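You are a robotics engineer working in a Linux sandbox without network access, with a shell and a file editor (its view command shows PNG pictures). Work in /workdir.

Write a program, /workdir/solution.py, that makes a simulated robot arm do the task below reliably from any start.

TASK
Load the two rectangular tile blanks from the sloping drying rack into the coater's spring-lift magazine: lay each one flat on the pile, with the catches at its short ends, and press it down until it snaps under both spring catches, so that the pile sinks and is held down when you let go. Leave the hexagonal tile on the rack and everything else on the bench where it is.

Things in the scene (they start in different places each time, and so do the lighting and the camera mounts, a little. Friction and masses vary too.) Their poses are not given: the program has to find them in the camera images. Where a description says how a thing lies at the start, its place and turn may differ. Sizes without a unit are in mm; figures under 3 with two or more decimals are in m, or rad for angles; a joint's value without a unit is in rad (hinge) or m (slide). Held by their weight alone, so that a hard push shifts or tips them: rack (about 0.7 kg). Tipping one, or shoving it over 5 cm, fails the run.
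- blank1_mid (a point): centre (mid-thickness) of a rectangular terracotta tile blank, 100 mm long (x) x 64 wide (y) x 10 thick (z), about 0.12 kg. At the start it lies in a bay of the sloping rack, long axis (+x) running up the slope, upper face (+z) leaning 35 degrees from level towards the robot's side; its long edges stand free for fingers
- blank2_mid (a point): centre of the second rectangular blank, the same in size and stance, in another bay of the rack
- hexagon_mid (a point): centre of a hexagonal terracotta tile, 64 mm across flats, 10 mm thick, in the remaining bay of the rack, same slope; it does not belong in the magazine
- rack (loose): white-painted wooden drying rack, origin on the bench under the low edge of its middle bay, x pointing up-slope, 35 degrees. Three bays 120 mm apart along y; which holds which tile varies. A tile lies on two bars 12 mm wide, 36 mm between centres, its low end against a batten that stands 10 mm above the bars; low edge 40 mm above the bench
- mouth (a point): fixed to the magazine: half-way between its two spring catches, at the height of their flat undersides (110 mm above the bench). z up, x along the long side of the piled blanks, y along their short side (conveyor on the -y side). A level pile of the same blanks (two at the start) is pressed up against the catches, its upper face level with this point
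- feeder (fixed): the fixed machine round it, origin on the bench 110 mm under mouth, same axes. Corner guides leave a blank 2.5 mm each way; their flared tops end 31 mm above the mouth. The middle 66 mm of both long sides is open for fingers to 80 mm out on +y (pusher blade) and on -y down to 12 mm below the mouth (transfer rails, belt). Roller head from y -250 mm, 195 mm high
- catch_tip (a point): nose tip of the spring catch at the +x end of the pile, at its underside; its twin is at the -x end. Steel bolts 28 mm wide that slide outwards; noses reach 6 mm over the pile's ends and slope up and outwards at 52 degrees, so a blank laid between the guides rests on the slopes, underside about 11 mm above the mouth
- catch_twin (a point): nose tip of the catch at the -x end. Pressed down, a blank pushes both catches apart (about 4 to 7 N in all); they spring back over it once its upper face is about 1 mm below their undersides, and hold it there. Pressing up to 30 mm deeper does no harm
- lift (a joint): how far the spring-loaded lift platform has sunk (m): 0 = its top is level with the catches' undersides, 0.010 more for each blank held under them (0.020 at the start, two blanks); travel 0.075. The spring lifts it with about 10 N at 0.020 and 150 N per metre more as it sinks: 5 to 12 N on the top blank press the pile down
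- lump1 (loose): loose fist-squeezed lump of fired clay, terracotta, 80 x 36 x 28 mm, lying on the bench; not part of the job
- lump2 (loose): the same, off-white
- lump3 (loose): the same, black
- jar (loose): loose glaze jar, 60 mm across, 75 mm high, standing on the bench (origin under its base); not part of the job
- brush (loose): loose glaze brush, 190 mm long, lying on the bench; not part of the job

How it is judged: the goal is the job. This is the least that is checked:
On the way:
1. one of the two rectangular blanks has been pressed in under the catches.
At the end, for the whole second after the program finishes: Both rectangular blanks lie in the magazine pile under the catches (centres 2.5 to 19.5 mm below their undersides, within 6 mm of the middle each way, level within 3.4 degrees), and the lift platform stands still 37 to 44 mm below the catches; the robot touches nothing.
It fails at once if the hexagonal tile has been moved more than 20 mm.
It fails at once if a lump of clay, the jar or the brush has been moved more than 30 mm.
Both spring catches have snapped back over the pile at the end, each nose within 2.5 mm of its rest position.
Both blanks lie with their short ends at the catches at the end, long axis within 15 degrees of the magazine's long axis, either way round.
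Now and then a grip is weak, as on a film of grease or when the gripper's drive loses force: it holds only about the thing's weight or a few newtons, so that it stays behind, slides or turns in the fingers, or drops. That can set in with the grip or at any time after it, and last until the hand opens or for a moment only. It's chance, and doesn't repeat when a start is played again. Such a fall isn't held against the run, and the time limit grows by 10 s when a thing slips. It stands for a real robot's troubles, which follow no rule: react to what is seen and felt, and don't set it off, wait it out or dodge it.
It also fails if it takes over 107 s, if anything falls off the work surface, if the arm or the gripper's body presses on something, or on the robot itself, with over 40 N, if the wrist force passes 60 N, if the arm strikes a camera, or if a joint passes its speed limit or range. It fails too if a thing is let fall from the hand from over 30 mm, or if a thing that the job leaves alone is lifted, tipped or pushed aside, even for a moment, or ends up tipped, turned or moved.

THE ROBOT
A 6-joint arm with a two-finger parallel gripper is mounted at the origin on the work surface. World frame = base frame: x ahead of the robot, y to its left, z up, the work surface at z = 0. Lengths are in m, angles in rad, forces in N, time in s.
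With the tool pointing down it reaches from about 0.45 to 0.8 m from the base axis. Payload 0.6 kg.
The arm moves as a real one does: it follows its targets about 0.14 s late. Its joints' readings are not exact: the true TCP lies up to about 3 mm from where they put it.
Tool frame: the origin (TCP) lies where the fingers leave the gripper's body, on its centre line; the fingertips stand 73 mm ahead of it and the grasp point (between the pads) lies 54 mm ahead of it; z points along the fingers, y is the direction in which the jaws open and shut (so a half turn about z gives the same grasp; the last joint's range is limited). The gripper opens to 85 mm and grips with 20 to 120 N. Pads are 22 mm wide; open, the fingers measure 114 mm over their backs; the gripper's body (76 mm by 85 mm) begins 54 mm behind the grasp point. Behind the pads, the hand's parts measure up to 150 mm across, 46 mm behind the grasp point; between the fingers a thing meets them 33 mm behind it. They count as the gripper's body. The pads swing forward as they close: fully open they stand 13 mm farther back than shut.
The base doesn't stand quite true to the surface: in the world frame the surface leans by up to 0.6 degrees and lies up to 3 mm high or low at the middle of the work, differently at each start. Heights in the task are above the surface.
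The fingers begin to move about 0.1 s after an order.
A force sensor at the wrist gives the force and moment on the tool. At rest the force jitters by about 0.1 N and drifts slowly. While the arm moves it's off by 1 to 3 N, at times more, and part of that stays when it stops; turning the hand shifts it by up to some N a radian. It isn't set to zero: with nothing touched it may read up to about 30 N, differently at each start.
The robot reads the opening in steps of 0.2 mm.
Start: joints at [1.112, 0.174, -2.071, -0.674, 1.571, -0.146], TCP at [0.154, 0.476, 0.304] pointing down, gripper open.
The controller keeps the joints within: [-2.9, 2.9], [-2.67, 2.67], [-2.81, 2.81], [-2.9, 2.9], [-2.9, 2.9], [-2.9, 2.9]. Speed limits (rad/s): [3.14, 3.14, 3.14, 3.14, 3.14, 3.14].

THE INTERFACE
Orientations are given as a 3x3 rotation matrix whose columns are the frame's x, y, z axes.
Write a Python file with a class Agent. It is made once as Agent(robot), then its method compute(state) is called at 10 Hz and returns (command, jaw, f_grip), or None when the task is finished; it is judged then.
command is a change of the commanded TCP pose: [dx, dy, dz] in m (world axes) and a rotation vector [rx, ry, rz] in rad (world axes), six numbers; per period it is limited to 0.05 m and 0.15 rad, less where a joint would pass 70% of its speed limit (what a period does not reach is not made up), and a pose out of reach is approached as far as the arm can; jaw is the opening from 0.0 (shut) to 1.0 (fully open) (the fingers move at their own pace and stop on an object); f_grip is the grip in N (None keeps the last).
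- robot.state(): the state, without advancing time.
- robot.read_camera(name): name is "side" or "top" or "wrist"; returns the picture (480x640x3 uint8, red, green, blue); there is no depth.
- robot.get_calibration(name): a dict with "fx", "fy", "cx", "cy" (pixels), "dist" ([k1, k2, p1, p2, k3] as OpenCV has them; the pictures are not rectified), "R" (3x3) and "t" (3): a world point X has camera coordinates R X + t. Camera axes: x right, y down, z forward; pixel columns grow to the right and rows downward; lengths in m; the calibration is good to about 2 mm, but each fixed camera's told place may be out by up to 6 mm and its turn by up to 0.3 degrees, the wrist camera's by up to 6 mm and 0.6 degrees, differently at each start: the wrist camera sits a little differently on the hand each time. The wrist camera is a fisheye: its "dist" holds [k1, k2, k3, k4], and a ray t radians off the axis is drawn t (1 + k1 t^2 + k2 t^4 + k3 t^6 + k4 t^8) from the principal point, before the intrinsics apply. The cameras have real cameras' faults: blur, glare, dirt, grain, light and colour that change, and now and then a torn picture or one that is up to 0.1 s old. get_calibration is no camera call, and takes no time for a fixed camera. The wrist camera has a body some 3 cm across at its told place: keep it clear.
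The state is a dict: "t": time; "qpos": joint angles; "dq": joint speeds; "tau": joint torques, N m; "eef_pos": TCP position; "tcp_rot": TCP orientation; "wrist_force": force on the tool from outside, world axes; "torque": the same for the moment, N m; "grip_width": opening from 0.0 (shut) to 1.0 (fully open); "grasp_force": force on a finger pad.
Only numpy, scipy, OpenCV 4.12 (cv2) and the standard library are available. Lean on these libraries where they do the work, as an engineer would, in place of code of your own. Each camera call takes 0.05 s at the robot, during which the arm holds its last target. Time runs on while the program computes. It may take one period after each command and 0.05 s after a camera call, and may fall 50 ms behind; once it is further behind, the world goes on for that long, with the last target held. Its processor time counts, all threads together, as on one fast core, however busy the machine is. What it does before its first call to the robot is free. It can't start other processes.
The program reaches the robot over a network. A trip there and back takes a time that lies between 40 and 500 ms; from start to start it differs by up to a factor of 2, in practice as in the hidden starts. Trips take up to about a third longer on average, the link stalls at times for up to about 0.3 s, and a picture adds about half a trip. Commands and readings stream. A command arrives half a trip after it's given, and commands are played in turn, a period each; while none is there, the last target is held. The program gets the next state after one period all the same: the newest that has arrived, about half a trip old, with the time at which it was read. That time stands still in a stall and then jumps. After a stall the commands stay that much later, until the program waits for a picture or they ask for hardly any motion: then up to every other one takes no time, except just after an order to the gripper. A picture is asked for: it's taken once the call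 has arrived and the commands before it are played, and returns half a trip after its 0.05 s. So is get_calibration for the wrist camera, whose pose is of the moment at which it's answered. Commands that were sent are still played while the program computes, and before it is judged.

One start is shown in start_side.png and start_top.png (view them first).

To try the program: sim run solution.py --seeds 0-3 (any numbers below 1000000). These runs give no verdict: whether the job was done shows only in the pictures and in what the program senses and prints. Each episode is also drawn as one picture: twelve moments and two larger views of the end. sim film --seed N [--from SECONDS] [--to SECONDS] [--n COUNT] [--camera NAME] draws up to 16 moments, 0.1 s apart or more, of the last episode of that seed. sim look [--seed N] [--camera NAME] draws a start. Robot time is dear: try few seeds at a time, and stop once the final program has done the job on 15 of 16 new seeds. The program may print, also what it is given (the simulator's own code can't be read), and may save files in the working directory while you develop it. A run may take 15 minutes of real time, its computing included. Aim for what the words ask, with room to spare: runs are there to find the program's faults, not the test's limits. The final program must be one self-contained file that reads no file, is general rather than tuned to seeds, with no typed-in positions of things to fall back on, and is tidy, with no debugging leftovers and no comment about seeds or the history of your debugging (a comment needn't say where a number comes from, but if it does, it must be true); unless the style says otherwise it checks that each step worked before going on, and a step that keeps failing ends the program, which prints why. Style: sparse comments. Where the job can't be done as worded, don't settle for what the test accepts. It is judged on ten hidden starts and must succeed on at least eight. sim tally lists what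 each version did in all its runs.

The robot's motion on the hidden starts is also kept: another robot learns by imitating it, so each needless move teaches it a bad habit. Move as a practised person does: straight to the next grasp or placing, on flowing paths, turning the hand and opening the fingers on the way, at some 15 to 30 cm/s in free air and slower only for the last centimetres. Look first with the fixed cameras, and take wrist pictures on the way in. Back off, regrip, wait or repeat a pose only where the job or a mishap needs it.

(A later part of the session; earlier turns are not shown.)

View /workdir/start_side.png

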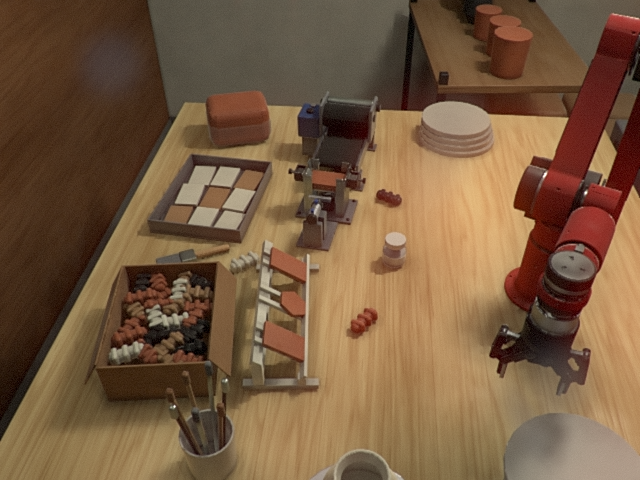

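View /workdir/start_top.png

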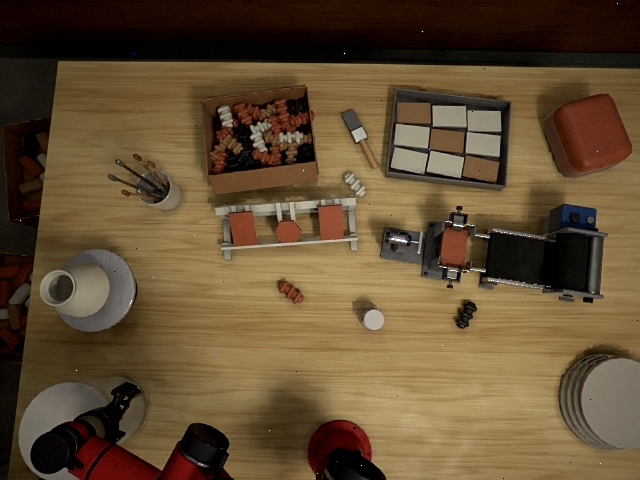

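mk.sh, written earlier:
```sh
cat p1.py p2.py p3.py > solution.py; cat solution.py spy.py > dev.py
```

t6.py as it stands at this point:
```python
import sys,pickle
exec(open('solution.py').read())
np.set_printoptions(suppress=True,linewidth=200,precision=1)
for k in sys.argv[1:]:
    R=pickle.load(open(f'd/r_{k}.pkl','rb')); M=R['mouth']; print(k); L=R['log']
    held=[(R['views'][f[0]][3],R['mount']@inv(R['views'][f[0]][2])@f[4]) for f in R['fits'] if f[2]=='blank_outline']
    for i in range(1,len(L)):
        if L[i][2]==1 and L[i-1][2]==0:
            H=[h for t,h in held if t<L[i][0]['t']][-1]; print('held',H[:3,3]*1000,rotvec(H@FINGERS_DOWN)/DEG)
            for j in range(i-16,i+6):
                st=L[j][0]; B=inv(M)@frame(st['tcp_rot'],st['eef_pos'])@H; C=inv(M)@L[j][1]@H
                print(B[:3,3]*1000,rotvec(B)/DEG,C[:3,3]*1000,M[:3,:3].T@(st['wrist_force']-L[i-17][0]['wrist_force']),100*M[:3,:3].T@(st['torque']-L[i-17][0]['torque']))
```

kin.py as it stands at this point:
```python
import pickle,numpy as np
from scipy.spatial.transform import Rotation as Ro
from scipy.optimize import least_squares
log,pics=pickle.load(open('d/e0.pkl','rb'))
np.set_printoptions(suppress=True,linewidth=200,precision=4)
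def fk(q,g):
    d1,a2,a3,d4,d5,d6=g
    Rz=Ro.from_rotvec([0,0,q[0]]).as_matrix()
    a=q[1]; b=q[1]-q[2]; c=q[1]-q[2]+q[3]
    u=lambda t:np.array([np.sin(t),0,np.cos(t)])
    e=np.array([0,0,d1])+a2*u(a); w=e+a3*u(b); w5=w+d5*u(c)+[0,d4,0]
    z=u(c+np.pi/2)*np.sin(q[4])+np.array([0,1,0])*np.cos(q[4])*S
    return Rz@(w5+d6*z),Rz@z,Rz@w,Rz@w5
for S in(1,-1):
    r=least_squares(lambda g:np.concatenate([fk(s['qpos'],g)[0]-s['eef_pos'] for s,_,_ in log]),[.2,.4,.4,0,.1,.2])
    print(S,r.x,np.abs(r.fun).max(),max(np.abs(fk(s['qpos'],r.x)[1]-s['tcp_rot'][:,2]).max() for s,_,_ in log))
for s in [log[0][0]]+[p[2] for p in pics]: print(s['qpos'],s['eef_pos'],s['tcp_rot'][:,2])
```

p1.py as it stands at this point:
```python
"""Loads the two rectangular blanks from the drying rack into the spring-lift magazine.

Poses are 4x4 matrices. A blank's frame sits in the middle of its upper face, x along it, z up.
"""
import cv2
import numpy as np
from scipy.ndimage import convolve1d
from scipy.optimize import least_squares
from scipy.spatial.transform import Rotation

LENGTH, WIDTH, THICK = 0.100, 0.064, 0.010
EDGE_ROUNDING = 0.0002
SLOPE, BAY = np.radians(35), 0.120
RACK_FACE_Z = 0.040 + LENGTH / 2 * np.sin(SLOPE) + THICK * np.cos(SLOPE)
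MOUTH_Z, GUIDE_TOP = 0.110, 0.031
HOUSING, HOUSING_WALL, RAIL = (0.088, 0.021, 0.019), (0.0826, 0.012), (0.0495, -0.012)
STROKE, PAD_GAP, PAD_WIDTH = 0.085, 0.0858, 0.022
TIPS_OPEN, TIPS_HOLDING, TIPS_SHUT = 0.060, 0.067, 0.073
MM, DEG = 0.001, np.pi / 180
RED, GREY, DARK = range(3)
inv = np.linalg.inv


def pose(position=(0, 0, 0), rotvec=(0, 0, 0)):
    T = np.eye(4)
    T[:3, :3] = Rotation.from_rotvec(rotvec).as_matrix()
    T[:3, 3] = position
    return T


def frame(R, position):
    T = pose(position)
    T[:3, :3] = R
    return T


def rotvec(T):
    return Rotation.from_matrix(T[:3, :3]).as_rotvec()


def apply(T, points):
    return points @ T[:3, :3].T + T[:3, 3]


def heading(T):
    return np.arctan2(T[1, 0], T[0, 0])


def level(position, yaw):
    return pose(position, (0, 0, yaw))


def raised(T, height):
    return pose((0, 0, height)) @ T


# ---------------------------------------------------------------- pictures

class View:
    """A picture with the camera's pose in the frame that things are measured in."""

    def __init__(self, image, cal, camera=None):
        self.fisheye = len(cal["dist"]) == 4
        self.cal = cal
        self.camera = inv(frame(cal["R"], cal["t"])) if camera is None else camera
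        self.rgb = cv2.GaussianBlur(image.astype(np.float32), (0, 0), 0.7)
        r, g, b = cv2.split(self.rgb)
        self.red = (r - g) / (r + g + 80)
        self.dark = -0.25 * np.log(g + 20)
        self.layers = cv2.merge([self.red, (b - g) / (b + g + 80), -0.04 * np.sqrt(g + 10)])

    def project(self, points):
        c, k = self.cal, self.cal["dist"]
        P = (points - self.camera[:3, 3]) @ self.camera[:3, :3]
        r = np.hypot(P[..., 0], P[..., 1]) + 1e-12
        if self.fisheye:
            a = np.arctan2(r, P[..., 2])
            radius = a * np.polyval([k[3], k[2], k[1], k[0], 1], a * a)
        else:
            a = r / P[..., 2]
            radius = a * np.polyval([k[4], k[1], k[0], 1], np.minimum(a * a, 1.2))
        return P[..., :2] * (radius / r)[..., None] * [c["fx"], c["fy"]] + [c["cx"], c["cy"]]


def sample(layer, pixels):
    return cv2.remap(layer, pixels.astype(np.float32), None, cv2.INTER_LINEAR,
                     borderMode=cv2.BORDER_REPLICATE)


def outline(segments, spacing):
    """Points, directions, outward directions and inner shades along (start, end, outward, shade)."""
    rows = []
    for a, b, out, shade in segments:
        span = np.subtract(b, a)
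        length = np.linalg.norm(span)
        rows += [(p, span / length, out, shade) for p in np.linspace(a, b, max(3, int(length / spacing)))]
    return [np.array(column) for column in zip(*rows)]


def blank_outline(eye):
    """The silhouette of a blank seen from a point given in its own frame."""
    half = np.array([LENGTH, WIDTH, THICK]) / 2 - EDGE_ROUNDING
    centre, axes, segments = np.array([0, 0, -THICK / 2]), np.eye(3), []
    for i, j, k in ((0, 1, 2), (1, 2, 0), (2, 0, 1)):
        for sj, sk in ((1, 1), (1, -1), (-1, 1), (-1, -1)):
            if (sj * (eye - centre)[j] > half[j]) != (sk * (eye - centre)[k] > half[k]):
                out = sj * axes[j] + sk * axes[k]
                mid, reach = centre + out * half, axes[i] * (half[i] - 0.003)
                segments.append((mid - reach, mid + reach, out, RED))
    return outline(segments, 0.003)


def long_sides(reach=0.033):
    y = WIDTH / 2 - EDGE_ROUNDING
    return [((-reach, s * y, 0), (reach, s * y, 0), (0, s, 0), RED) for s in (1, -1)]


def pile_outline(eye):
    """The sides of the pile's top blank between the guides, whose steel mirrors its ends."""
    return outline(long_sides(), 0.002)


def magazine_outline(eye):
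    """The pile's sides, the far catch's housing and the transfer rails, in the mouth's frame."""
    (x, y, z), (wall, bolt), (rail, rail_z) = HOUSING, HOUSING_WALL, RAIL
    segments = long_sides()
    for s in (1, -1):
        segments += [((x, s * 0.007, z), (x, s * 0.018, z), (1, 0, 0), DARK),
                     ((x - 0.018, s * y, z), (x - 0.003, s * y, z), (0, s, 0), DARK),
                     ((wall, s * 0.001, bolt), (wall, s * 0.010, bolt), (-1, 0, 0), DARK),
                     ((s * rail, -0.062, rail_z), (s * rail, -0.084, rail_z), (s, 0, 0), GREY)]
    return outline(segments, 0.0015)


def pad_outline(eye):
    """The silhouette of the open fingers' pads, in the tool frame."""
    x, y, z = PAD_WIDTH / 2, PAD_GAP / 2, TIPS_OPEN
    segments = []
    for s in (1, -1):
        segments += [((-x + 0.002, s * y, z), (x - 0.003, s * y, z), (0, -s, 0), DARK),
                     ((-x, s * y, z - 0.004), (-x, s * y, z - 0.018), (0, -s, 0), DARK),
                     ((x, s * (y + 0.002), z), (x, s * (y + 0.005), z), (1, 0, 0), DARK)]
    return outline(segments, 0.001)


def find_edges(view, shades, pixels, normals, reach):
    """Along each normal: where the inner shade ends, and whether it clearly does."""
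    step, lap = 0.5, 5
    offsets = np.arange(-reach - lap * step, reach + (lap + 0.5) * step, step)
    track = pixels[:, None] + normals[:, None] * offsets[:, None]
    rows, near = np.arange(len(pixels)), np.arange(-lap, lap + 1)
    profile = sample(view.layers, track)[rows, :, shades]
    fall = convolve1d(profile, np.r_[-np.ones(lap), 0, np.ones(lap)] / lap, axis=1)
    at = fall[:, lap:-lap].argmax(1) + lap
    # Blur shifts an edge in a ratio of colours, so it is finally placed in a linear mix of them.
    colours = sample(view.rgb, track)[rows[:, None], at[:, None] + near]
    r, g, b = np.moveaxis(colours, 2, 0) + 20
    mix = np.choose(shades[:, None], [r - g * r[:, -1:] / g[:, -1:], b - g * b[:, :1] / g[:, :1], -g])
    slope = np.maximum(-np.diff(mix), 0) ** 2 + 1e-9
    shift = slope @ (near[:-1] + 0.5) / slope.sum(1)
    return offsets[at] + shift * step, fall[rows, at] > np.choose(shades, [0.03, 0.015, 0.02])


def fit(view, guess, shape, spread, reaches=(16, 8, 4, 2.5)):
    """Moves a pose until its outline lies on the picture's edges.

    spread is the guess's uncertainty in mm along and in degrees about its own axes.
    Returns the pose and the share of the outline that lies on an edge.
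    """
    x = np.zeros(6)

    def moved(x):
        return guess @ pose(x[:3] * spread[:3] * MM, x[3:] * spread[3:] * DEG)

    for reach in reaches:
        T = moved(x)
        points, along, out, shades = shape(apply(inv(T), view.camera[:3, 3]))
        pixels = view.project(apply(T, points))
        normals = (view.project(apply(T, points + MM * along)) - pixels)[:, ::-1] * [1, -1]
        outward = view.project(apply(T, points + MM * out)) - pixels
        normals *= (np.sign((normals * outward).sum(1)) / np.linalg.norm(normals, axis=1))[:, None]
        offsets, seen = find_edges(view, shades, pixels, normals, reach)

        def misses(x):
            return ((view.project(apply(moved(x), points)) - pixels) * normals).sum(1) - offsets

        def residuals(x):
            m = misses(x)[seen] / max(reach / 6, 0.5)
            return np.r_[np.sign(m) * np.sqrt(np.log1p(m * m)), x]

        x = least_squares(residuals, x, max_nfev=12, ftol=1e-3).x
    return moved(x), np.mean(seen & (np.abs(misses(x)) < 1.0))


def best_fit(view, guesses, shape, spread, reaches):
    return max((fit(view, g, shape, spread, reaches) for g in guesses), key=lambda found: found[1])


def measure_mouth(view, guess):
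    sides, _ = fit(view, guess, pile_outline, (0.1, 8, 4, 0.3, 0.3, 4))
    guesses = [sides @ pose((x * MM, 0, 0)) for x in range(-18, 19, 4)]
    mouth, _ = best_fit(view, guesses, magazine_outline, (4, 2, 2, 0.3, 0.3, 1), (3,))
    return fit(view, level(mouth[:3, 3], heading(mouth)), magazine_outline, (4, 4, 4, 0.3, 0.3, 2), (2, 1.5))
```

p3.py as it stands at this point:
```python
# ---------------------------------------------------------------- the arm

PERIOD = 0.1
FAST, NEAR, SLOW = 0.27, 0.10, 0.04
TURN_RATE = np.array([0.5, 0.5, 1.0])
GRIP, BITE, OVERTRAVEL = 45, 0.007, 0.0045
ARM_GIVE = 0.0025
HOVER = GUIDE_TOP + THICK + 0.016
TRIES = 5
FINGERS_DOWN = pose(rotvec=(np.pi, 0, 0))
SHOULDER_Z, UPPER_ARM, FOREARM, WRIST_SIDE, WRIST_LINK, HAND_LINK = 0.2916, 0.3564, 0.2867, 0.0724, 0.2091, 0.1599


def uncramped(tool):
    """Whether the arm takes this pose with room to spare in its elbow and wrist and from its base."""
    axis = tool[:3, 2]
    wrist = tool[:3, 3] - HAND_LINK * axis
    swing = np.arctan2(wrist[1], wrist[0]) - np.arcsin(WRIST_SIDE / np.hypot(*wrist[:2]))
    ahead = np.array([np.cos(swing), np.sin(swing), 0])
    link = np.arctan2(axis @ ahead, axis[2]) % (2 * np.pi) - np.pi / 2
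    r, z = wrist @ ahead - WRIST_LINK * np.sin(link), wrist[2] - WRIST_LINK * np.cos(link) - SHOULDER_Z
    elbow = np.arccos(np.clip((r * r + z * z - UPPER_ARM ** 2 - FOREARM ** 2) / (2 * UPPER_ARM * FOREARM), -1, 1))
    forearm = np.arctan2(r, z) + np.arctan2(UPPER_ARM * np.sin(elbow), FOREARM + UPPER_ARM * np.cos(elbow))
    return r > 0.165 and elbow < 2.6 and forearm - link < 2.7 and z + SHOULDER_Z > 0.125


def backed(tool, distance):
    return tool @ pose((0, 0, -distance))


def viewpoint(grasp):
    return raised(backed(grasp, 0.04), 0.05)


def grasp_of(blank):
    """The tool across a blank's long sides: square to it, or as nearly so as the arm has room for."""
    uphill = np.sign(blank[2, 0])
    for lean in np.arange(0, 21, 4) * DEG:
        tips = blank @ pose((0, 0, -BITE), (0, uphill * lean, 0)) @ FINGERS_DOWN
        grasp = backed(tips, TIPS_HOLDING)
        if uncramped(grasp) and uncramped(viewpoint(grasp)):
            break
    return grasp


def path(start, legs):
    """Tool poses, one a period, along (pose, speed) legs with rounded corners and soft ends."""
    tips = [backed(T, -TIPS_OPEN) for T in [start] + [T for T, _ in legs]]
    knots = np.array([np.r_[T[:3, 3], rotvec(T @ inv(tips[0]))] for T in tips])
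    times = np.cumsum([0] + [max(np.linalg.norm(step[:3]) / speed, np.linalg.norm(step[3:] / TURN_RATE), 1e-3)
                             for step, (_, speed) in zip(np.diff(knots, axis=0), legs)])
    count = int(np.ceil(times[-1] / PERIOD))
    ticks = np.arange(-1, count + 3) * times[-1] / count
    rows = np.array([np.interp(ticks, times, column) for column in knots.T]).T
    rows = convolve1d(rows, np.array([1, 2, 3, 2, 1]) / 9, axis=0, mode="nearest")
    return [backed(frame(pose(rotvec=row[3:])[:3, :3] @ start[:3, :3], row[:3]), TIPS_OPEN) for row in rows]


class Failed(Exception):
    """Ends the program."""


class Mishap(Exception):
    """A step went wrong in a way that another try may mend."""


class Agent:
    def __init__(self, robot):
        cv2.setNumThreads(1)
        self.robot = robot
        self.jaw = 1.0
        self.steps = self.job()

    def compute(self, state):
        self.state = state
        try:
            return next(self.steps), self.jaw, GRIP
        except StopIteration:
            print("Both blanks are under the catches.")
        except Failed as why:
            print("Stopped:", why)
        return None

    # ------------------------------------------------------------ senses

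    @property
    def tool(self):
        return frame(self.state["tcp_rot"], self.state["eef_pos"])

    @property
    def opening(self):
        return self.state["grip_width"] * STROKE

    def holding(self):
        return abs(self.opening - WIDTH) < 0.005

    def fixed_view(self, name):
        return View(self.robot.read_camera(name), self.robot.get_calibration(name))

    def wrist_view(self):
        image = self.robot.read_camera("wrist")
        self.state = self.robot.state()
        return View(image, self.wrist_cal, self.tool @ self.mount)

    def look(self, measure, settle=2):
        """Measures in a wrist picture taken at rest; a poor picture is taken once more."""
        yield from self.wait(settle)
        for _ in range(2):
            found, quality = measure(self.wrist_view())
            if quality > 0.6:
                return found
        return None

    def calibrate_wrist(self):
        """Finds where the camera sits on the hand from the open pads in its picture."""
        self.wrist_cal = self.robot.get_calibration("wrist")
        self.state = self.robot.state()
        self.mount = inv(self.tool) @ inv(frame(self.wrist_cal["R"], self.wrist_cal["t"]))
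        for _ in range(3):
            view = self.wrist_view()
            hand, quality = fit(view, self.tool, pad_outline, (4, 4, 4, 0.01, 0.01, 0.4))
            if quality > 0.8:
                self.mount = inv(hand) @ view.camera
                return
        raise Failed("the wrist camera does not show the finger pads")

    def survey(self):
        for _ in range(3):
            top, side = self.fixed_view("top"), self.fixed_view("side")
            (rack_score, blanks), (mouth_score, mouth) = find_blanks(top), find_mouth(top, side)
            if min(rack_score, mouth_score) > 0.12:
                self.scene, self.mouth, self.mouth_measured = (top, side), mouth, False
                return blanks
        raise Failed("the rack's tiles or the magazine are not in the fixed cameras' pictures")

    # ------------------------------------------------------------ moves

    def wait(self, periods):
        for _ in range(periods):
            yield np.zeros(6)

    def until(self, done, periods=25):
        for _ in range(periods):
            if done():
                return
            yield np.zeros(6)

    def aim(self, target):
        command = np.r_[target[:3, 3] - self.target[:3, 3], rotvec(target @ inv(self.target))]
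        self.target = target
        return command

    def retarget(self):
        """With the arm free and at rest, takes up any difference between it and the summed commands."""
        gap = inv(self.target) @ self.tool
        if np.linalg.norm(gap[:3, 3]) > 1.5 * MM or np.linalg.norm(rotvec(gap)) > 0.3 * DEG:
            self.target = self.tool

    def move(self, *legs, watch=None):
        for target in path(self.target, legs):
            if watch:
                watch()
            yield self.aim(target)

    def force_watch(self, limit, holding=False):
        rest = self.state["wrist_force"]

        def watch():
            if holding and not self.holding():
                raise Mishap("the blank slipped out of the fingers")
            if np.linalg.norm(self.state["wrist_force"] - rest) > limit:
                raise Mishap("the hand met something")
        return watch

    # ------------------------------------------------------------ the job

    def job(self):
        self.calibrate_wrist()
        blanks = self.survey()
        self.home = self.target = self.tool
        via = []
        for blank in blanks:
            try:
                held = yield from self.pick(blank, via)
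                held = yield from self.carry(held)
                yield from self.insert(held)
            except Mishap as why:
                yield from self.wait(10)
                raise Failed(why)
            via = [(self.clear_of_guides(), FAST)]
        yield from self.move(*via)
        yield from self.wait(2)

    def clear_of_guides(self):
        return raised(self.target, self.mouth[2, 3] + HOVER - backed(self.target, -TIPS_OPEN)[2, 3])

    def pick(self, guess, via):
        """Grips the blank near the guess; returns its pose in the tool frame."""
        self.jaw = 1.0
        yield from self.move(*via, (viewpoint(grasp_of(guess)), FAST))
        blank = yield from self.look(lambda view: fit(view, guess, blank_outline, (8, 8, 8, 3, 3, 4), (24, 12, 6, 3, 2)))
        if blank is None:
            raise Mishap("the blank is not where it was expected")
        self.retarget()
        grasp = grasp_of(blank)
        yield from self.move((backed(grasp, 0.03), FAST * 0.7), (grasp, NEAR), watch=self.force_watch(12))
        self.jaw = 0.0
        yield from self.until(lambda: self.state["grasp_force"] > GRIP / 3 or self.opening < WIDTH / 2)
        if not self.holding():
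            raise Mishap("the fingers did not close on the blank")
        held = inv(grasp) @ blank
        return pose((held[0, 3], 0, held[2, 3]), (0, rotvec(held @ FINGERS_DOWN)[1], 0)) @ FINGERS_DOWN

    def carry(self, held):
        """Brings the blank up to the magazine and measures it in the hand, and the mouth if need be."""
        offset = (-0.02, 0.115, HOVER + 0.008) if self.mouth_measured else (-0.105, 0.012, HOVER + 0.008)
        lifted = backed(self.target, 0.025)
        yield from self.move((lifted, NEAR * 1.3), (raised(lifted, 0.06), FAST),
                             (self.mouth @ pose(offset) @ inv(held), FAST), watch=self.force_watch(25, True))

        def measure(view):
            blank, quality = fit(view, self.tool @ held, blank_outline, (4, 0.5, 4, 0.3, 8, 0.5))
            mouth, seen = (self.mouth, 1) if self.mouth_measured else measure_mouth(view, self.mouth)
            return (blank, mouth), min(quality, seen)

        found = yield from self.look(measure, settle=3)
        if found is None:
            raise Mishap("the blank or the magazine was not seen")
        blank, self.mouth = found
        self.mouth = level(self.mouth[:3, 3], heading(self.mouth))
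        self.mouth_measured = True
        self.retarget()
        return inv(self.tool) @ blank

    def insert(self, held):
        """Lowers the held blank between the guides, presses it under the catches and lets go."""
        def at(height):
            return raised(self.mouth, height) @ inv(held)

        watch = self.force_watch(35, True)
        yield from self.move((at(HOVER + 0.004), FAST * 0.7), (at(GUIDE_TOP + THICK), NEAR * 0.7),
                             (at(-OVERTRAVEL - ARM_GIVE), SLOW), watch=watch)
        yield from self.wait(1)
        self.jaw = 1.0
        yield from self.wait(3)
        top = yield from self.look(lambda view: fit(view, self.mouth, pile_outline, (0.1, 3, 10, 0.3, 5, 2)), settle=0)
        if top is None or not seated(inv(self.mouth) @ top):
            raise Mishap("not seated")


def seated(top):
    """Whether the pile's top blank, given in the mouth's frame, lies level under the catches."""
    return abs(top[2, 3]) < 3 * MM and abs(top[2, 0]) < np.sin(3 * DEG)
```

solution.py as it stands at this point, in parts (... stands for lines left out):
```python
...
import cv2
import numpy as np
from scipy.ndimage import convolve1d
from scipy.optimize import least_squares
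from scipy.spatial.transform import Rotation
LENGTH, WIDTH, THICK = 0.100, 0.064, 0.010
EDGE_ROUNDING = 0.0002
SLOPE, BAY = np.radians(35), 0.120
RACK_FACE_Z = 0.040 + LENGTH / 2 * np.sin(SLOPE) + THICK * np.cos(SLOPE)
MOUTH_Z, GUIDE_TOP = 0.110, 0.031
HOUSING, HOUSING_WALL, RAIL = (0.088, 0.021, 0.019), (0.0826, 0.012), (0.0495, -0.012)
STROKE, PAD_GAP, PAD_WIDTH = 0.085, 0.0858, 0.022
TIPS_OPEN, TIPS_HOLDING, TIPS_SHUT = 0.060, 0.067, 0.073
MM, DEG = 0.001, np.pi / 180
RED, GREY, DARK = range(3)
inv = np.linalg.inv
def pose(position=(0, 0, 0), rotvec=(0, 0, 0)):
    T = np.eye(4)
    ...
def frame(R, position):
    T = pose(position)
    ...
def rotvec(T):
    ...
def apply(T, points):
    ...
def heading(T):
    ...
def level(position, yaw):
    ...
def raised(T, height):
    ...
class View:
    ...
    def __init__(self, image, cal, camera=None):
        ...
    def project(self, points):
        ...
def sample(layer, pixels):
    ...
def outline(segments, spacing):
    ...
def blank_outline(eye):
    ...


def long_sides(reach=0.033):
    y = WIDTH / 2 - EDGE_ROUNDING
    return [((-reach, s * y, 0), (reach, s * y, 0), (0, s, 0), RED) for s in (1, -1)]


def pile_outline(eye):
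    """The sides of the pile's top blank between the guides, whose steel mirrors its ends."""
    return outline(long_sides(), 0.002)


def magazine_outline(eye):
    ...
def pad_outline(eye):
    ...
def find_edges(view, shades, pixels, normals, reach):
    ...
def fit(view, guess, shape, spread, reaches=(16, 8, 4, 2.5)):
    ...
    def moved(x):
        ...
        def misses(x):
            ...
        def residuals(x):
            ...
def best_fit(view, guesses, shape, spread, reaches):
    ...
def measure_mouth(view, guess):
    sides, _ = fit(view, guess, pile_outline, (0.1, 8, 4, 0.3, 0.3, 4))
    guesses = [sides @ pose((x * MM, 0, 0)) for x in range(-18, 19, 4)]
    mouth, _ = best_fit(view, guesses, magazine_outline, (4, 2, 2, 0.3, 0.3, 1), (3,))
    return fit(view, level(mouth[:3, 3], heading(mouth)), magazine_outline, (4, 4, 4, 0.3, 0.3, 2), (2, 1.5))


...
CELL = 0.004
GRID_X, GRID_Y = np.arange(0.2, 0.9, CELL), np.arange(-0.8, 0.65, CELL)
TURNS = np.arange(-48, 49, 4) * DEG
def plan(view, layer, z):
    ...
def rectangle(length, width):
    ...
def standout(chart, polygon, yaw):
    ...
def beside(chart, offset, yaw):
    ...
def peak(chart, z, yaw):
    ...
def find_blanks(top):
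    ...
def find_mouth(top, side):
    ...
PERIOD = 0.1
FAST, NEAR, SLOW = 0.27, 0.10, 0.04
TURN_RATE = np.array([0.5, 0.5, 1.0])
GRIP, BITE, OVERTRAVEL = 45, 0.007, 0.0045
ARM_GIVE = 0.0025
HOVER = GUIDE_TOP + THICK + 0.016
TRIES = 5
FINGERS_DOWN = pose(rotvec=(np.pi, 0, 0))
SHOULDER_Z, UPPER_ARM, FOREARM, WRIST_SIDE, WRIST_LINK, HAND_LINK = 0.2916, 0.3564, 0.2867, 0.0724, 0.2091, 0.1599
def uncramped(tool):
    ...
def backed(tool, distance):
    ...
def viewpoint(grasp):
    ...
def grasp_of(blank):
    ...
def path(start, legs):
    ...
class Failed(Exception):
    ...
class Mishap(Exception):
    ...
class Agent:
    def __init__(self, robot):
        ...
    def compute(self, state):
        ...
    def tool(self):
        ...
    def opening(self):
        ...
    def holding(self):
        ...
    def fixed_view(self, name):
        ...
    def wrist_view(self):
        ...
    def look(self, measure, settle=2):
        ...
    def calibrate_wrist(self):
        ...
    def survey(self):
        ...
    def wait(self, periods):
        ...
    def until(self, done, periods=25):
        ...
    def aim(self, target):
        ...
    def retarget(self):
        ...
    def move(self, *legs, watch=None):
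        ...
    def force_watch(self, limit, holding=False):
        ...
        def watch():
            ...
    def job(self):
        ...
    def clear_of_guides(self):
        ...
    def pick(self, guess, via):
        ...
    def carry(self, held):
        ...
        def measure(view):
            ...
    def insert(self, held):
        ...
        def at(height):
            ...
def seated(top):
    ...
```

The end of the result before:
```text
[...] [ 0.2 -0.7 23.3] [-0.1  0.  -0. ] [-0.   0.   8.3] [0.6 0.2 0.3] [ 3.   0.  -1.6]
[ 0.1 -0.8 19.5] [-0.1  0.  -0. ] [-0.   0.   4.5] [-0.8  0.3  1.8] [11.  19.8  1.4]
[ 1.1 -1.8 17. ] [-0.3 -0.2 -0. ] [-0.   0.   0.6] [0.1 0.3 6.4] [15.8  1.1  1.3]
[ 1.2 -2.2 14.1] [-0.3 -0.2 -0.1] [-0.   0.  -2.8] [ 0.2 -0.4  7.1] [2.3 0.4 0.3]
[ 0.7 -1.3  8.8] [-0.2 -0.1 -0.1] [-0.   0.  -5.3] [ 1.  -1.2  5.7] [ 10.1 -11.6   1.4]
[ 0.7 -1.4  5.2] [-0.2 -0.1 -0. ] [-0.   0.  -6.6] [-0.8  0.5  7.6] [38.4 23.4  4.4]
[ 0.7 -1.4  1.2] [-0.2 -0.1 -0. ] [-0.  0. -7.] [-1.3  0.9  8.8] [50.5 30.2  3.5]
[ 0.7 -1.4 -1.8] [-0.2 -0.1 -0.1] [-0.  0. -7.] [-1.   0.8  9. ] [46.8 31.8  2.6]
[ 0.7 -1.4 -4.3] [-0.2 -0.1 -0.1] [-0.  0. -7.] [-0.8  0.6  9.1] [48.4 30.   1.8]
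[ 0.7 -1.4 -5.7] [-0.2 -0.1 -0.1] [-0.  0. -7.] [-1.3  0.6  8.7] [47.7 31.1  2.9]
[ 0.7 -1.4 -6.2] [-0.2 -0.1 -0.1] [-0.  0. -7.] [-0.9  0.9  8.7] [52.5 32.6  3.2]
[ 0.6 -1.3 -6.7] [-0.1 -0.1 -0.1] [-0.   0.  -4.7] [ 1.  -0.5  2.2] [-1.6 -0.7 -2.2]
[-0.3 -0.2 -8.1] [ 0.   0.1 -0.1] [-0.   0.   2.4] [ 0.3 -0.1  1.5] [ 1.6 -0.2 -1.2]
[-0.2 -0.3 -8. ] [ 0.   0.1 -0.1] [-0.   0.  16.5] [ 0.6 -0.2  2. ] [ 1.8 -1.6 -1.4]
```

```bash
cd /workdir; cat > t7.py <<'E'
import sys,pickle
exec(open('solution.py').read());exec(open('dbg.py').read())
o=[]
for k in sys.argv[1:]:
    R=pickle.load(open(f'd/r_{k}.pkl','rb')); M=R['mouth']
    for n in sorted({f[0] for f in R['fits'] if f[2]=='pile_outline'}):
        im,cal,cam,t=R['views'][n]; v=View(im,cal,cam)
        xs=np.arange(70,-70,-1/6)*MM; ys=np.arange(50,-50,-1/6)*MM
        X=np.stack(np.broadcast_arrays(xs[:,None],ys[None],0),-1)
        a=sample(v.rgb,v.project(apply(M,X))); a=(255*(a/a.max())**.7).astype(np.uint8)
        for x in(50,44,-44,-50): a[(70-x)*6,::5]=(0,255,0)
        for y in(32,14,-14,-32): a[::5,(50-y)*6]=(0,255,0)
        o.append(a)
sheet(o,3)
E
python3 t7.py 9cccbbf1 2f670722
```

View /workdir/pics/w.png

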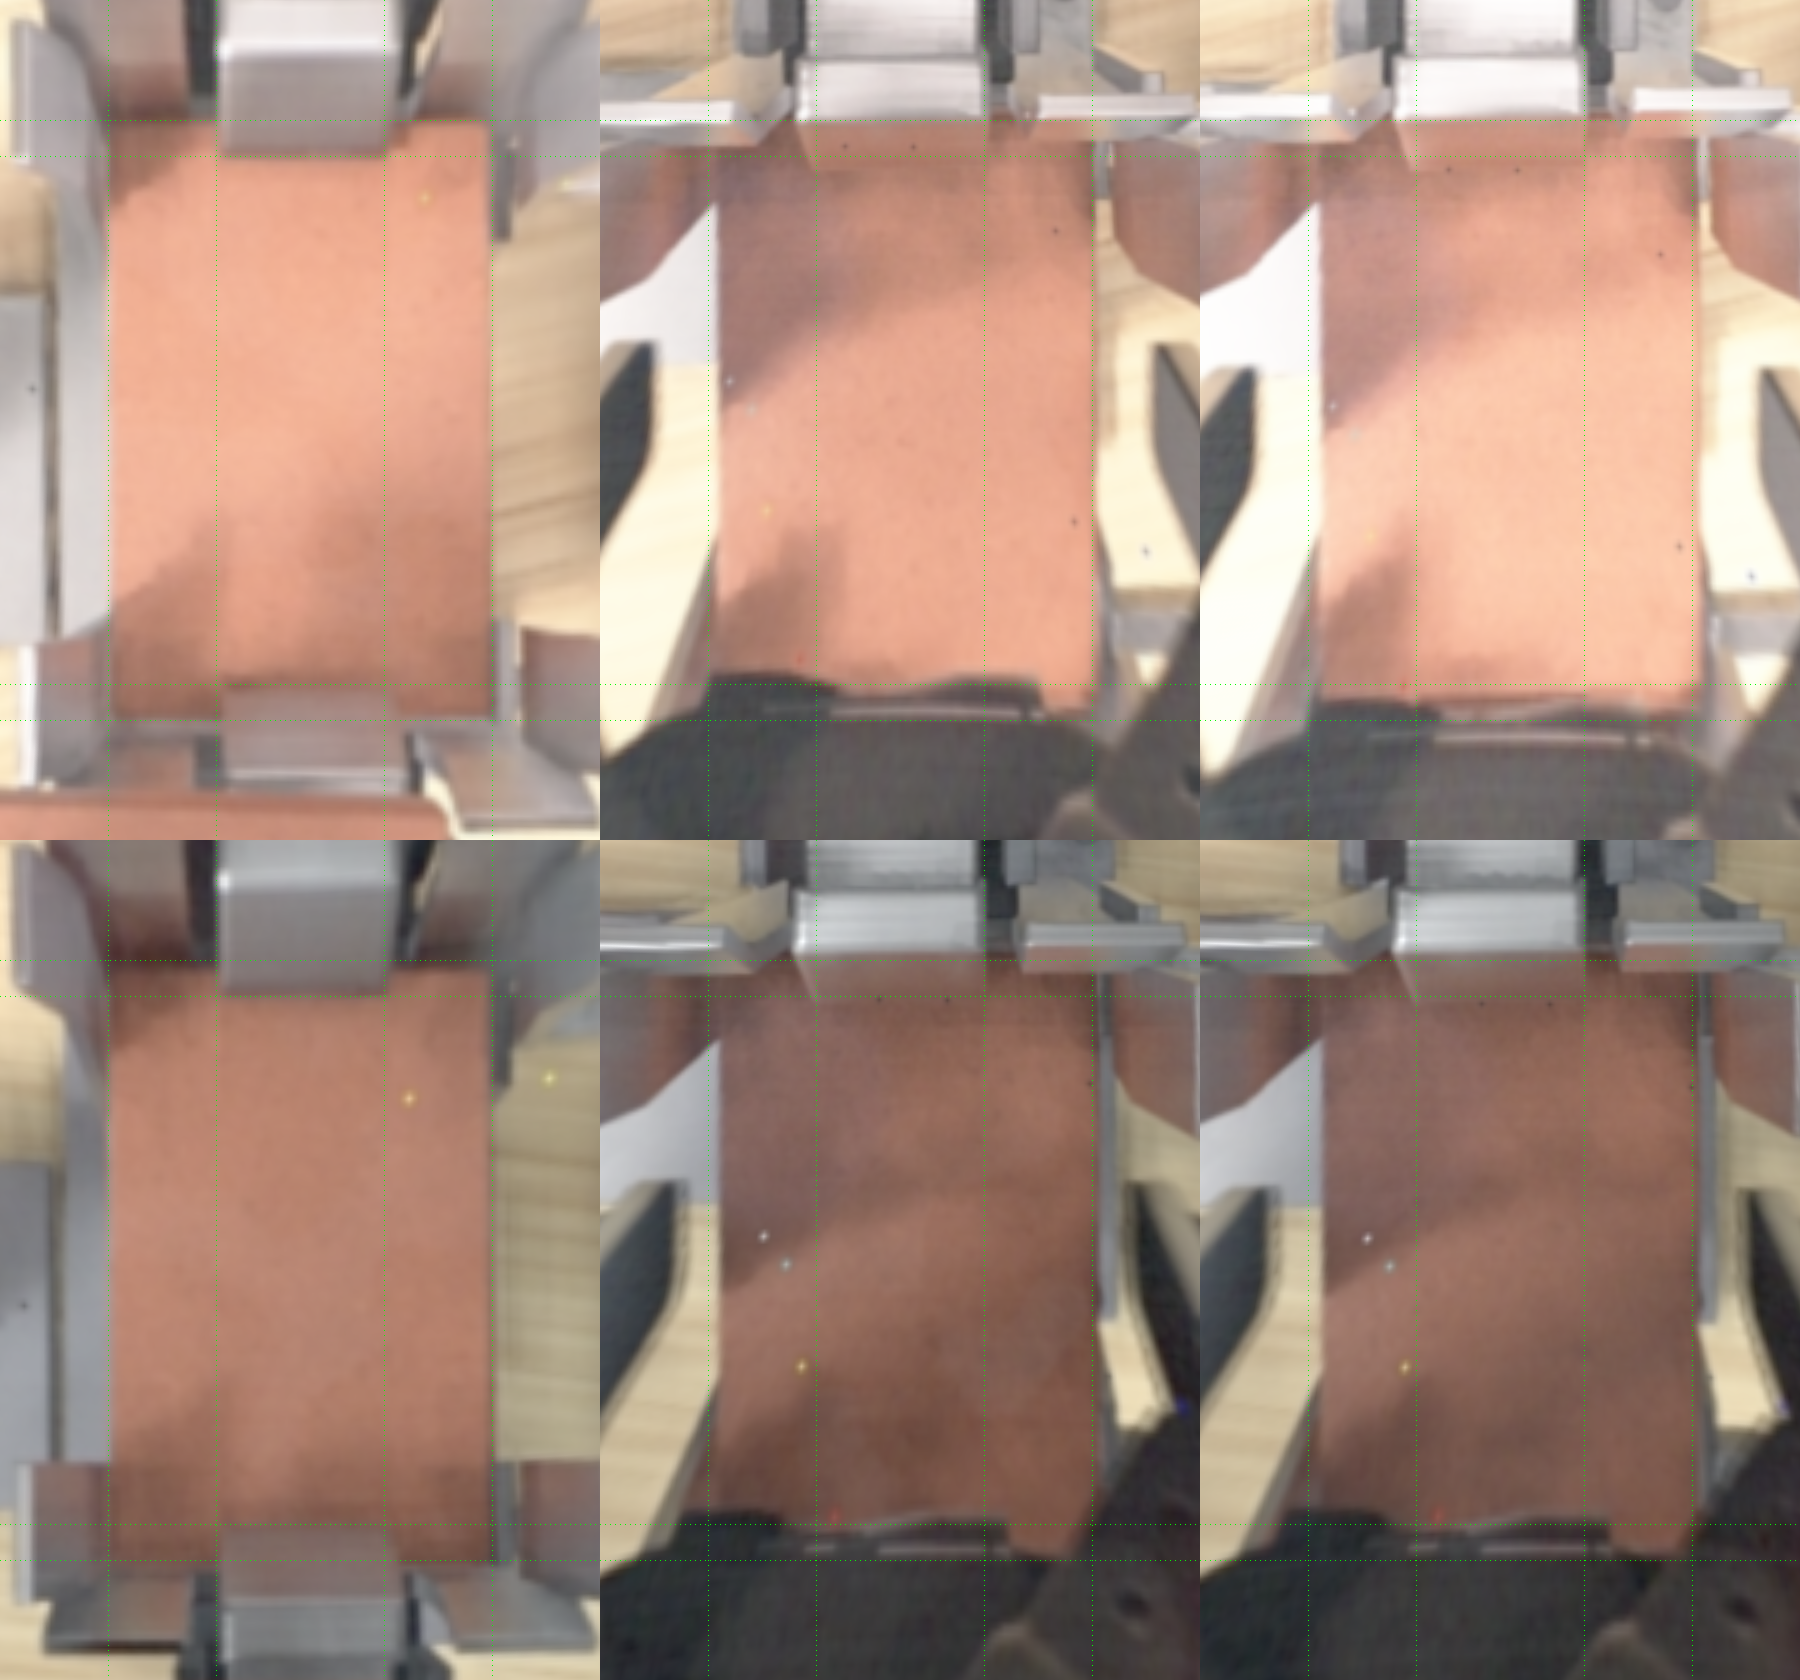

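```bash
cd /workdir; cat >> kin.py <<'E'
print(fk([1.112, 0.174, -2.071, -0.674, 1.571, -0.146],r.x)[:2], np.arctan2(log[0][0]['tcp_rot'][1,0],log[0][0]['tcp_rot'][0,0]))
E
python3 kin.py | tail -1
python3 - <<'E'
s=open('p2.py').read()
s+='''def terracotta(view, blanks, then):
    """0 to 1 for each pixel: how like the blanks it is, going by how they looked in an earlier view."""
    spots = [apply(blank, np.array([[-0.02, 0, 0], [0, 0, 0], [0.02, 0, 0]])) for blank in blanks]
    contrast = np.median(sample(then.red, then.project(np.array(spots)))) - np.median(then.red[120:360])
    return np.clip((view.red - np.median(view.red[120:360])) / contrast * 2.5 - 0.6, 0, 1)


def find_stray(views, scene, blanks, moved):
    """Fits a blank to the terracotta that the fixed views show where the opening scene had nothing else."""
    box = np.array([(x, y, z) for x, y in rectangle(LENGTH, WIDTH) for z in (0, -THICK)])
    shades = []
    for view, then in zip(views, scene):
        others = cv2.dilate(terracotta(then, blanks, then), np.ones((5, 5)))
        for blank in moved:
            grown = then.project(apply(blank, box * [1.3, 1.5, 1]))
            cv2.fillConvexPoly(others, cv2.convexHull(grown.astype(np.int32)), 0)
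        now = terracotta(view, blanks, then)
        shades.append((now, now * (1 - others)))
    size, spot = peak(cv2.blur(plan(views[0], shades[0][1], 0.04), (15, 15)), 0.04, 0)
    if size < 0.25:
        return None
    ray = (views[0].camera[:3, 3] - spot[:3, 3]) / (views[0].camera[2, 3] - spot[2, 3])
    grid = np.array([(x, y) for x in np.linspace(-1, 1, 7) for y in np.linspace(-1, 1, 5)])
    inner = np.c_[grid * [LENGTH / 2 - 0.004, WIDTH / 2 - 0.004], np.full(len(grid), -THICK / 2)]
    ring = grid[np.abs(grid).max(1) == 1] * [LENGTH / 2 + 0.007, WIDTH / 2 + 0.007]
    ring = np.c_[ring, np.full(len(ring), -THICK / 2)]

    def placed(x):
        """Rotations and positions for columns of (dx, dy, clearance over the bench, yaw, pitch, roll)."""
        R = Rotation.from_euler("ZYX", x[3:].T).as_matrix()
        height = x[2] - (R[:, 2] @ box.T).min(1)
        return R, spot[:3, 3] + np.outer(height - spot[2, 3], ray) + np.c_[x[0], x[1], 0 * x[0]]

    def cost(x):
        R, p = placed(x)
        total = 0
        for view, (now, fresh) in zip(views, shades):
            for layer, points, sign in ((now, inner, -1), (fresh, ring, 1)):
                total = total + sign * sample(layer, view.project(points @ R.transpose(0, 2, 1) + p[:, None])).mean(1)
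        return total

    anywhere = [(-0.03, 0.03), (-0.03, 0.03), (0, 0.14), (-1.7, 1.7), (-1.2, 1.2), (-1.2, 1.2)]
    flat = anywhere[:2] + [(0, 0), anywhere[3], (0, 0), (0, 0)]
    free, lying = (differential_evolution(cost, bounds, popsize=25, maxiter=60, vectorized=True,
                                          updating="deferred", polish=False, seed=0) for bounds in (anywhere, flat))
    R, p = placed((lying if lying.fun < free.fun + 0.12 else free).x[:, None])
    return frame(R[0], p[0])


'''
open('p2.py','w').write(s)
s=open('p1.py').read().replace("import least_squares","import differential_evolution, least_squares")
s=s.replace('''def measure_mouth(''','''def measure_blank(view, guess):
    """A blank near the guess. The guess's slope is kept unless the picture is against it."""
    reaches = (24, 12, 6, 3, 2)
    blank, quality = fit(view, guess, blank_outline, (8, 8, 8, 0.3, 0.3, 5), reaches)
    if quality > 0.9:
        return blank, quality
    turns = [(0, 0, 0)] + [sign * 0.3 * axis for axis in np.eye(3) for sign in (1, -1)]
    free = best_fit(view, [guess @ pose(rotvec=t) for t in turns], blank_outline, (15, 15, 15, 15, 15, 15), reaches)
    return free if free[1] > quality + 0.08 else (blank, quality)


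def measure_held(view, guess):
    """The blank in the fingers, where it can only slide along the pads or turn between them."""
    found = fit(view, guess, blank_outline, (4, 0.5, 4, 0.3, 8, 0.5))
    if found[1] > 0.8:
        return found
    guesses = [guess @ pose((x, 0, 0), (0, pitch, 0)) for x in (-0.012, 0, 0.012) for pitch in (-0.4, 0, 0.4)]
    return best_fit(view, guesses, blank_outline, (8, 0.5, 5, 0.3, 15, 0.5), (16, 8, 4, 2.5))


def measure_top(view, mouth):
    """The uppermost blank in the magazine, whether under the catches, on them or on the guides."""
    pile = best_fit(view, [raised(mouth, z * THICK) for z in range(4)], pile_outline,
                    (0.1, 3, 6, 0.3, 8, 3), (8, 4, 2))
    guesses = [raised(mouth, 0.035) @ pose(rotvec=(a, b, 0)) for a in (-0.3, 0, 0.3) for b in (-0.3, 0, 0.3)]
    perched = best_fit(view, guesses, blank_outline, (15, 15, 15, 15, 15, 15), (24, 12, 6, 3, 2))
    return perched if perched[1] > 0.75 or perched[1] > pile[1] else pile


def measure_mouth(''')
open('p1.py','w').write(s)

s=open('p3.py').read()
s=s.replace('''GRIP, BITE, OVERTRAVEL = 45, 0.007, 0.0045
ARM_GIVE = 0.0025
''','''GRIP, BITE = 45, 0.007
PRESS_HELD, PRESS_TIPS = 0.0065, 0.012
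''').replace("TRIES = 5\n","TRIES = 6\nSTART_TCP = (0.154, 0.476, 0.304)\n")
a=s.index("def grasp_of"); b=s.index("def path")
s=s[:a]+'''def grasp_of(blank):
    """The tool across a blank's long sides: square to it, or as nearly so as the arm has room for."""
    if blank[:2, 0] @ blank[:2, 3] < 0:
        blank = blank @ pose(rotvec=(0, 0, np.pi))
    grasps = [backed(blank @ pose((0, 0, -BITE), (0, lean * DEG, 0)) @ FINGERS_DOWN, TIPS_HOLDING)
              for lean in sorted(range(-20, 21, 4), key=abs)]
    return min(grasps, key=lambda grasp: round(max(crowding(grasp), crowding(viewpoint(grasp)), 0), 2))


'''+s[b:]
s=s.replace('''def uncramped(tool):
    """Whether the arm takes this pose with room to spare in its elbow and wrist and from its base."""''','''def crowding(tool):
    """Above zero where the pose folds the elbow or wrist too far, or brings the wrist too near or low."""''')
s=s.replace("return r > 0.165 and elbow < 2.6 and forearm - link < 2.7 and z + SHOULDER_Z > 0.125","return max(elbow - 2.6, forearm - link - 2.7, (0.165 - r) * 5, (0.125 - z - SHOULDER_Z) * 5)")
s=s.replace('''    """A step went wrong in a way that another try may mend."""
''','''    """A step went wrong in a way that another try may mend."""


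class Unseen(Mishap):
    """The blank is not where it was thought to be."""
''')
s=s.replace("self.scene, self.mouth, self.mouth_measured = (top, side), mouth, False\n                return blanks","self.scene, self.blanks, self.mouth = (top, side), blanks, mouth\n                return")
s=s.replace("        self.jaw = 1.0\n        self.steps","        self.jaw = 1.0\n        self.mouth_measured = False\n        self.steps")
s=s.replace('''"""With the arm free and at rest, takes up any difference between it and the summed commands."""''','''"""With the arm free and at rest, gives up what the controller did not reach."""''').replace("> 1.5 * MM or np.linalg.norm(rotvec(gap)) > 0.3 * DEG","> 4 * MM or np.linalg.norm(rotvec(gap)) > 1.2 * DEG")
s=s.replace("def look(self, measure, settle=2)","def look(self, measure, settle=3)").replace("quality > 0.6:","quality > 0.55:")
a=s.index("    def job(self)")
s=s[:a]+'''    def job(self):
        self.calibrate_wrist()
        self.survey()
        # The arm sags at the start, so the commands count from the nominal pose and not the read one.
        self.home = self.target = level(START_TCP, heading(self.tool)) @ FINGERS_DOWN
        for count, blank in enumerate(self.blanks, 1):
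            yield from self.load(blank, self.blanks[:count])
        yield from self.move(*self.way_up())
        yield from self.wait(2)

    def load(self, blank, moved):
        """Gets one blank under the catches, taking it up again from wherever a mishap leaves it."""
        self.blank, self.held = blank, None
        for _ in range(TRIES):
            try:
                if self.blank is None:
                    yield from self.search(moved)
                if self.held is None and between_guides(inv(self.mouth) @ self.blank):
                    yield from self.push_down()
                else:
                    if self.held is None:
                        yield from self.pick()
                    yield from self.carry()
                    yield from self.insert()
                if seated(inv(self.mouth) @ self.blank):
                    return
                print("The blank is not under the catches yet.")
            except Mishap as why:
                print("Mishap:", why)
                yield from self.take_stock(why)
        raise Failed(f"a blank was not loaded in {TRIES} tries")

    def way_up(self, height=HOVER):
        """The leg that lifts the fingertips to a height above the mouth, if they are well below it."""
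        rise = self.mouth[2, 3] + height - backed(self.target, -TIPS_OPEN)[2, 3]
        return [(raised(self.target, rise), FAST)] if rise > 0.02 else []

    def pick(self):
        guess = self.blank
        on_rack = any(np.linalg.norm(guess[:3, 3] - blank[:3, 3]) < 0.03 for blank in self.blanks)
        self.jaw = 1.0 if on_rack else (WIDTH + 0.012) / STROKE
        over = viewpoint(grasp_of(guess))
        far = np.linalg.norm(over[:2, 3] - self.target[:2, 3]) > 0.08
        legs = self.way_up() if far else []
        if far and not on_rack:
            legs.append((raised(over, max(0.27 - over[2, 3], 0)), FAST))
        yield from self.move(*legs, (over, FAST))
        blank = yield from self.look(lambda view: measure_blank(view, guess))
        if blank is None:
            raise Unseen("the blank is not where it was expected")
        self.retarget()
        self.blank, grasp = blank, grasp_of(blank)
        if grasp[2, 2] > -np.cos(60 * DEG):
            raise Failed("the blank stands too steeply to be gripped")
        yield from self.move((backed(grasp, 0.03), FAST * 0.7), (grasp, NEAR), watch=self.force_watch(12))
        self.jaw = 0.0
        yield from self.until(lambda: self.state["grasp_force"] > 1 or self.opening < WIDTH / 2)
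        yield from self.until(lambda: self.state["grasp_force"] > GRIP / 2, 3)
        if not self.holding() or self.state["grasp_force"] < GRIP / 2:
            raise Mishap("the fingers have no firm hold of the blank")
        offset = inv(grasp) @ blank
        facing = offset[:3, 0] * np.sign(offset[0, 0])
        self.held = pose(offset[:3, 3] * [1, 0, 1], (0, -np.arcsin(facing[2]), 0)) @ FINGERS_DOWN

    def carry(self):
        """Brings the blank up to the magazine, and measures it in the hand and, once, the mouth."""
        legs, height = [], HOVER + 0.008
        rise = self.mouth[2, 3] + height - 0.012 - (self.target @ self.held)[2, 3]
        if rise > 0.02:
            freed = backed(self.target, 0.025)
            legs = [(freed, NEAR * 1.3), (raised(freed, rise - 0.02), FAST)]
        stop = (-0.02, 0.115, height) if self.mouth_measured else (-0.105, 0.012, height)
        yield from self.move(*legs, (self.mouth @ pose(stop) @ inv(self.held), FAST), watch=self.grip_watch)

        def measure(view):
            blank, quality = measure_held(view, self.tool @ self.held)
            mouth, seen = (self.mouth, 1) if self.mouth_measured else measure_mouth(view, self.mouth)
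            return (blank, mouth), min(quality, seen)

        found = yield from self.look(measure, settle=1 if self.mouth_measured else 4)
        self.grip_watch()
        if found is None:
            raise Mishap("the wrist camera does not show the held blank or the magazine")
        blank, mouth = found
        self.held = inv(self.tool) @ blank
        self.mouth, self.mouth_measured = level(mouth[:3, 3], heading(mouth)), True
        if abs(self.held[0, 3]) > 0.02 or abs(self.held[2, 0]) > np.sin(35 * DEG):
            raise Failed("the blank has slid or turned too far in the fingers to go into the magazine")

    def insert(self):
        """Lowers the held blank between the guides, presses it under the catches and lets go."""
        def at(height):
            return raised(self.mouth, height) @ inv(self.held)

        # Pads that reach past the blank's underside would land on the pile, so they let go on the catches.
        deep = TIPS_HOLDING - self.held[2, 3] + PAD_WIDTH / 2 * abs(self.held[2, 0]) > THICK + 0.002
        end = 2 * THICK if deep else -PRESS_HELD
        yield from self.move((at(HOVER + 0.004), FAST * 0.7), (at(GUIDE_TOP + THICK), NEAR * 0.7), (at(end), SLOW),
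                             watch=self.force_watch(32))
        yield from self.wait(1)
        self.grip_watch()
        self.jaw, self.held = 1.0, None
        top = yield from self.look(lambda view: fit(view, self.mouth, pile_outline, (0.1, 3, 10, 0.3, 5, 2)))
        if top is not None and seated(inv(self.mouth) @ top):
            self.blank = top
        else:
            yield from self.inspect()

    def inspect(self):
        """Looks into the magazine from above."""
        self.jaw = 1.0
        over = backed(self.mouth @ pose((-0.04, 0, HOVER + 0.01)) @ FINGERS_DOWN, TIPS_OPEN)
        yield from self.move(*self.way_up(), (over, FAST))
        self.blank = yield from self.look(lambda view: measure_top(view, self.mouth))
        if self.blank is None:
            raise Unseen("the top of the pile cannot be made out")

    def push_down(self):
        """Presses a blank that lies on the catches under them with the shut fingertips."""
        def at(height):
            return backed(raised(self.mouth, height) @ FINGERS_DOWN, TIPS_SHUT)

        self.jaw = 0.0
        above = self.blank[2, 3] - self.mouth[2, 3] + 0.012
        yield from self.move(*self.way_up(), (at(HOVER), FAST))
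        yield from self.until(lambda: self.opening < 0.005)
        yield from self.move((at(min(above, HOVER)), NEAR), (at(-PRESS_TIPS), SLOW), watch=self.force_watch(30))
        yield from self.wait(1)
        yield from self.move((at(2 * THICK), NEAR), (at(HOVER), FAST))
        yield from self.inspect()

    def take_stock(self, why):
        """Frees the hand after a mishap and works out where to look for the blank."""
        place = None if self.held is None else (self.tool @ self.held)[:3, 3]
        if isinstance(why, Blocked):
            yield self.aim(self.tool)
            yield from self.move((backed(self.target, 0.03), NEAR))
        if self.held is not None and self.holding():
            self.mouth_measured = False
            return
        self.jaw, self.held = 1.0, None
        if isinstance(why, Unseen):
            self.blank = None
        elif place is not None and np.linalg.norm(place[:2] - self.mouth[:2, 3]) < 0.05:
            pressed = place[2] < self.mouth[2, 3] + GUIDE_TOP
            with suppress(Unseen):
                yield from self.inspect()
            if self.blank is not None and seated(inv(self.mouth) @ self.blank) and not pressed:
                self.blank = None
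        elif place is not None and np.linalg.norm(place - self.blank[:3, 3]) > 0.08:
            self.blank = None

    def search(self, moved):
        """Takes the arm out of the fixed cameras' way and finds the blank anew."""
        self.jaw = 1.0
        yield from self.move(*self.way_up(HOVER + 0.02), (self.home, FAST))
        yield from self.wait(2)
        self.blank = find_stray([self.fixed_view("top"), self.fixed_view("side")], self.scene, self.blanks, moved)
        if self.blank is None:
            yield from self.inspect()
            if seated(inv(self.mouth) @ self.blank):
                raise Failed("the blank that slipped is nowhere to be seen")


def seated(top):
    """Whether a blank, given in the mouth's frame, lies level under the catches."""
    return np.abs(top[:3, 3]).max() < 4 * MM and abs(top[2, 0]) < np.sin(3 * DEG)


def between_guides(top):
    """Whether a blank, given in the mouth's frame, only needs pressing down."""
    return (np.abs(top[:2, 3]).max() < 8 * MM and top[2, 3] < GUIDE_TOP + THICK
            and abs(top[1, 0]) < np.sin(8 * DEG) and top[2, 2] > np.cos(20 * DEG))
'''
a=s.index("    def force_watch"); b=s.index("    # ------------------------------------------------------------ the job")
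s=s[:a]+'''    def grip_watch(self):
        if self.held is not None and not self.holding():
            raise Mishap("the blank slipped out of the fingers")

    def force_watch(self, limit):
        rest = self.state["wrist_force"]

        def watch():
            if np.linalg.norm(self.state["wrist_force"] - rest) > limit:
                raise Blocked("the hand met something")
            self.grip_watch()
        return watch

'''+s[b:]
s=s.replace('''class Unseen(''','''class Blocked(Mishap):
    """The hand met more force than the step calls for."""


class Unseen(''')
s=s.replace("    def aim(self, target):\n        command","    def aim(self, target):\n        command")
s=s.replace('''            yield self.aim(self.tool)
            yield from self.move((backed(self.target, 0.03), NEAR))''','''            yield from self.move((backed(self.tool, 0.025), FAST))''')
open('p3.py','w').write(s)
s=open('p1.py').read().replace("import cv2\n","from contextlib import suppress\n\nimport cv2\n");open('p1.py','w').write(s)
E
sh mk.sh; sim run dev.py --seeds 2-7
```

```text
(array([0.1542, 0.4756, 0.3037]), array([-0.0003, -0.0001, -1.    ])) 1.2569568135863156
seed 2: ran (25.05 s, 0.54 s of it while the program computed)
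  peaks (forces smoothed over 0.04 s; joint_speed as a share of its limit): {'wrist_N': 17.79, 'joint_speed': 0.39}
  printed:
    Both blanks are under the catches.
    rec 8d931cf8
seed 3: ran (24.48 s, 0.54 s of it while the program computed)
  peaks (forces smoothed over 0.04 s; joint_speed as a share of its limit): {'wrist_N': 13.75, 'joint_speed': 0.4}
  printed:
    Both blanks are under the catches.
    rec f90b1981
seed 4: ran (25.13 s, 0.83 s of it while the program computed)
  peaks (forces smoothed over 0.04 s; joint_speed as a share of its limit): {'wrist_N': 16.01, 'joint_speed': 0.34}
  printed:
    Both blanks are under the catches.
    rec 24c2bfaf
seed 5: ran (25.17 s, 0.84 s of it while the program computed)
  peaks (forces smoothed over 0.04 s; joint_speed as a share of its limit): {'wrist_N': 11.33, 'joint_speed': 0.46}
  printed:
    Both blanks are under the catches.
    rec 4611dbd4
seed 6: ran (26.21 s, 0.53 s of it while the program computed)
  peaks (forces smoothed over 0.04 s; joint_speed as a share of its limit): {'wrist_N': 10.77, 'joint_speed': 0.3}
  printed:
    Both blanks are under the catches.
    rec 9969c289
seed 7: ran (25.29 s, 0.53 s of it while the program computed)
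  peaks (forces smoothed over 0.04 s; joint_speed as a share of its limit): {'wrist_N': 8.32, 'joint_speed': 0.37}
  printed:
    Both blanks are under the catches.
    rec 83ef9bc6
seed 2 drawn, picture: /workdir/pics/film_25_2.png
seed 3 drawn, picture: /workdir/pics/film_25_3.png
seed 4 drawn, picture: /workdir/pics/film_25_4.png
seed 5 drawn, picture: /workdir/pics/film_25_5.png
seed 6 drawn, picture: /workdir/pics/film_25_6.png
seed 7 drawn, picture: /workdir/pics/film_25_7.png
6 run
```

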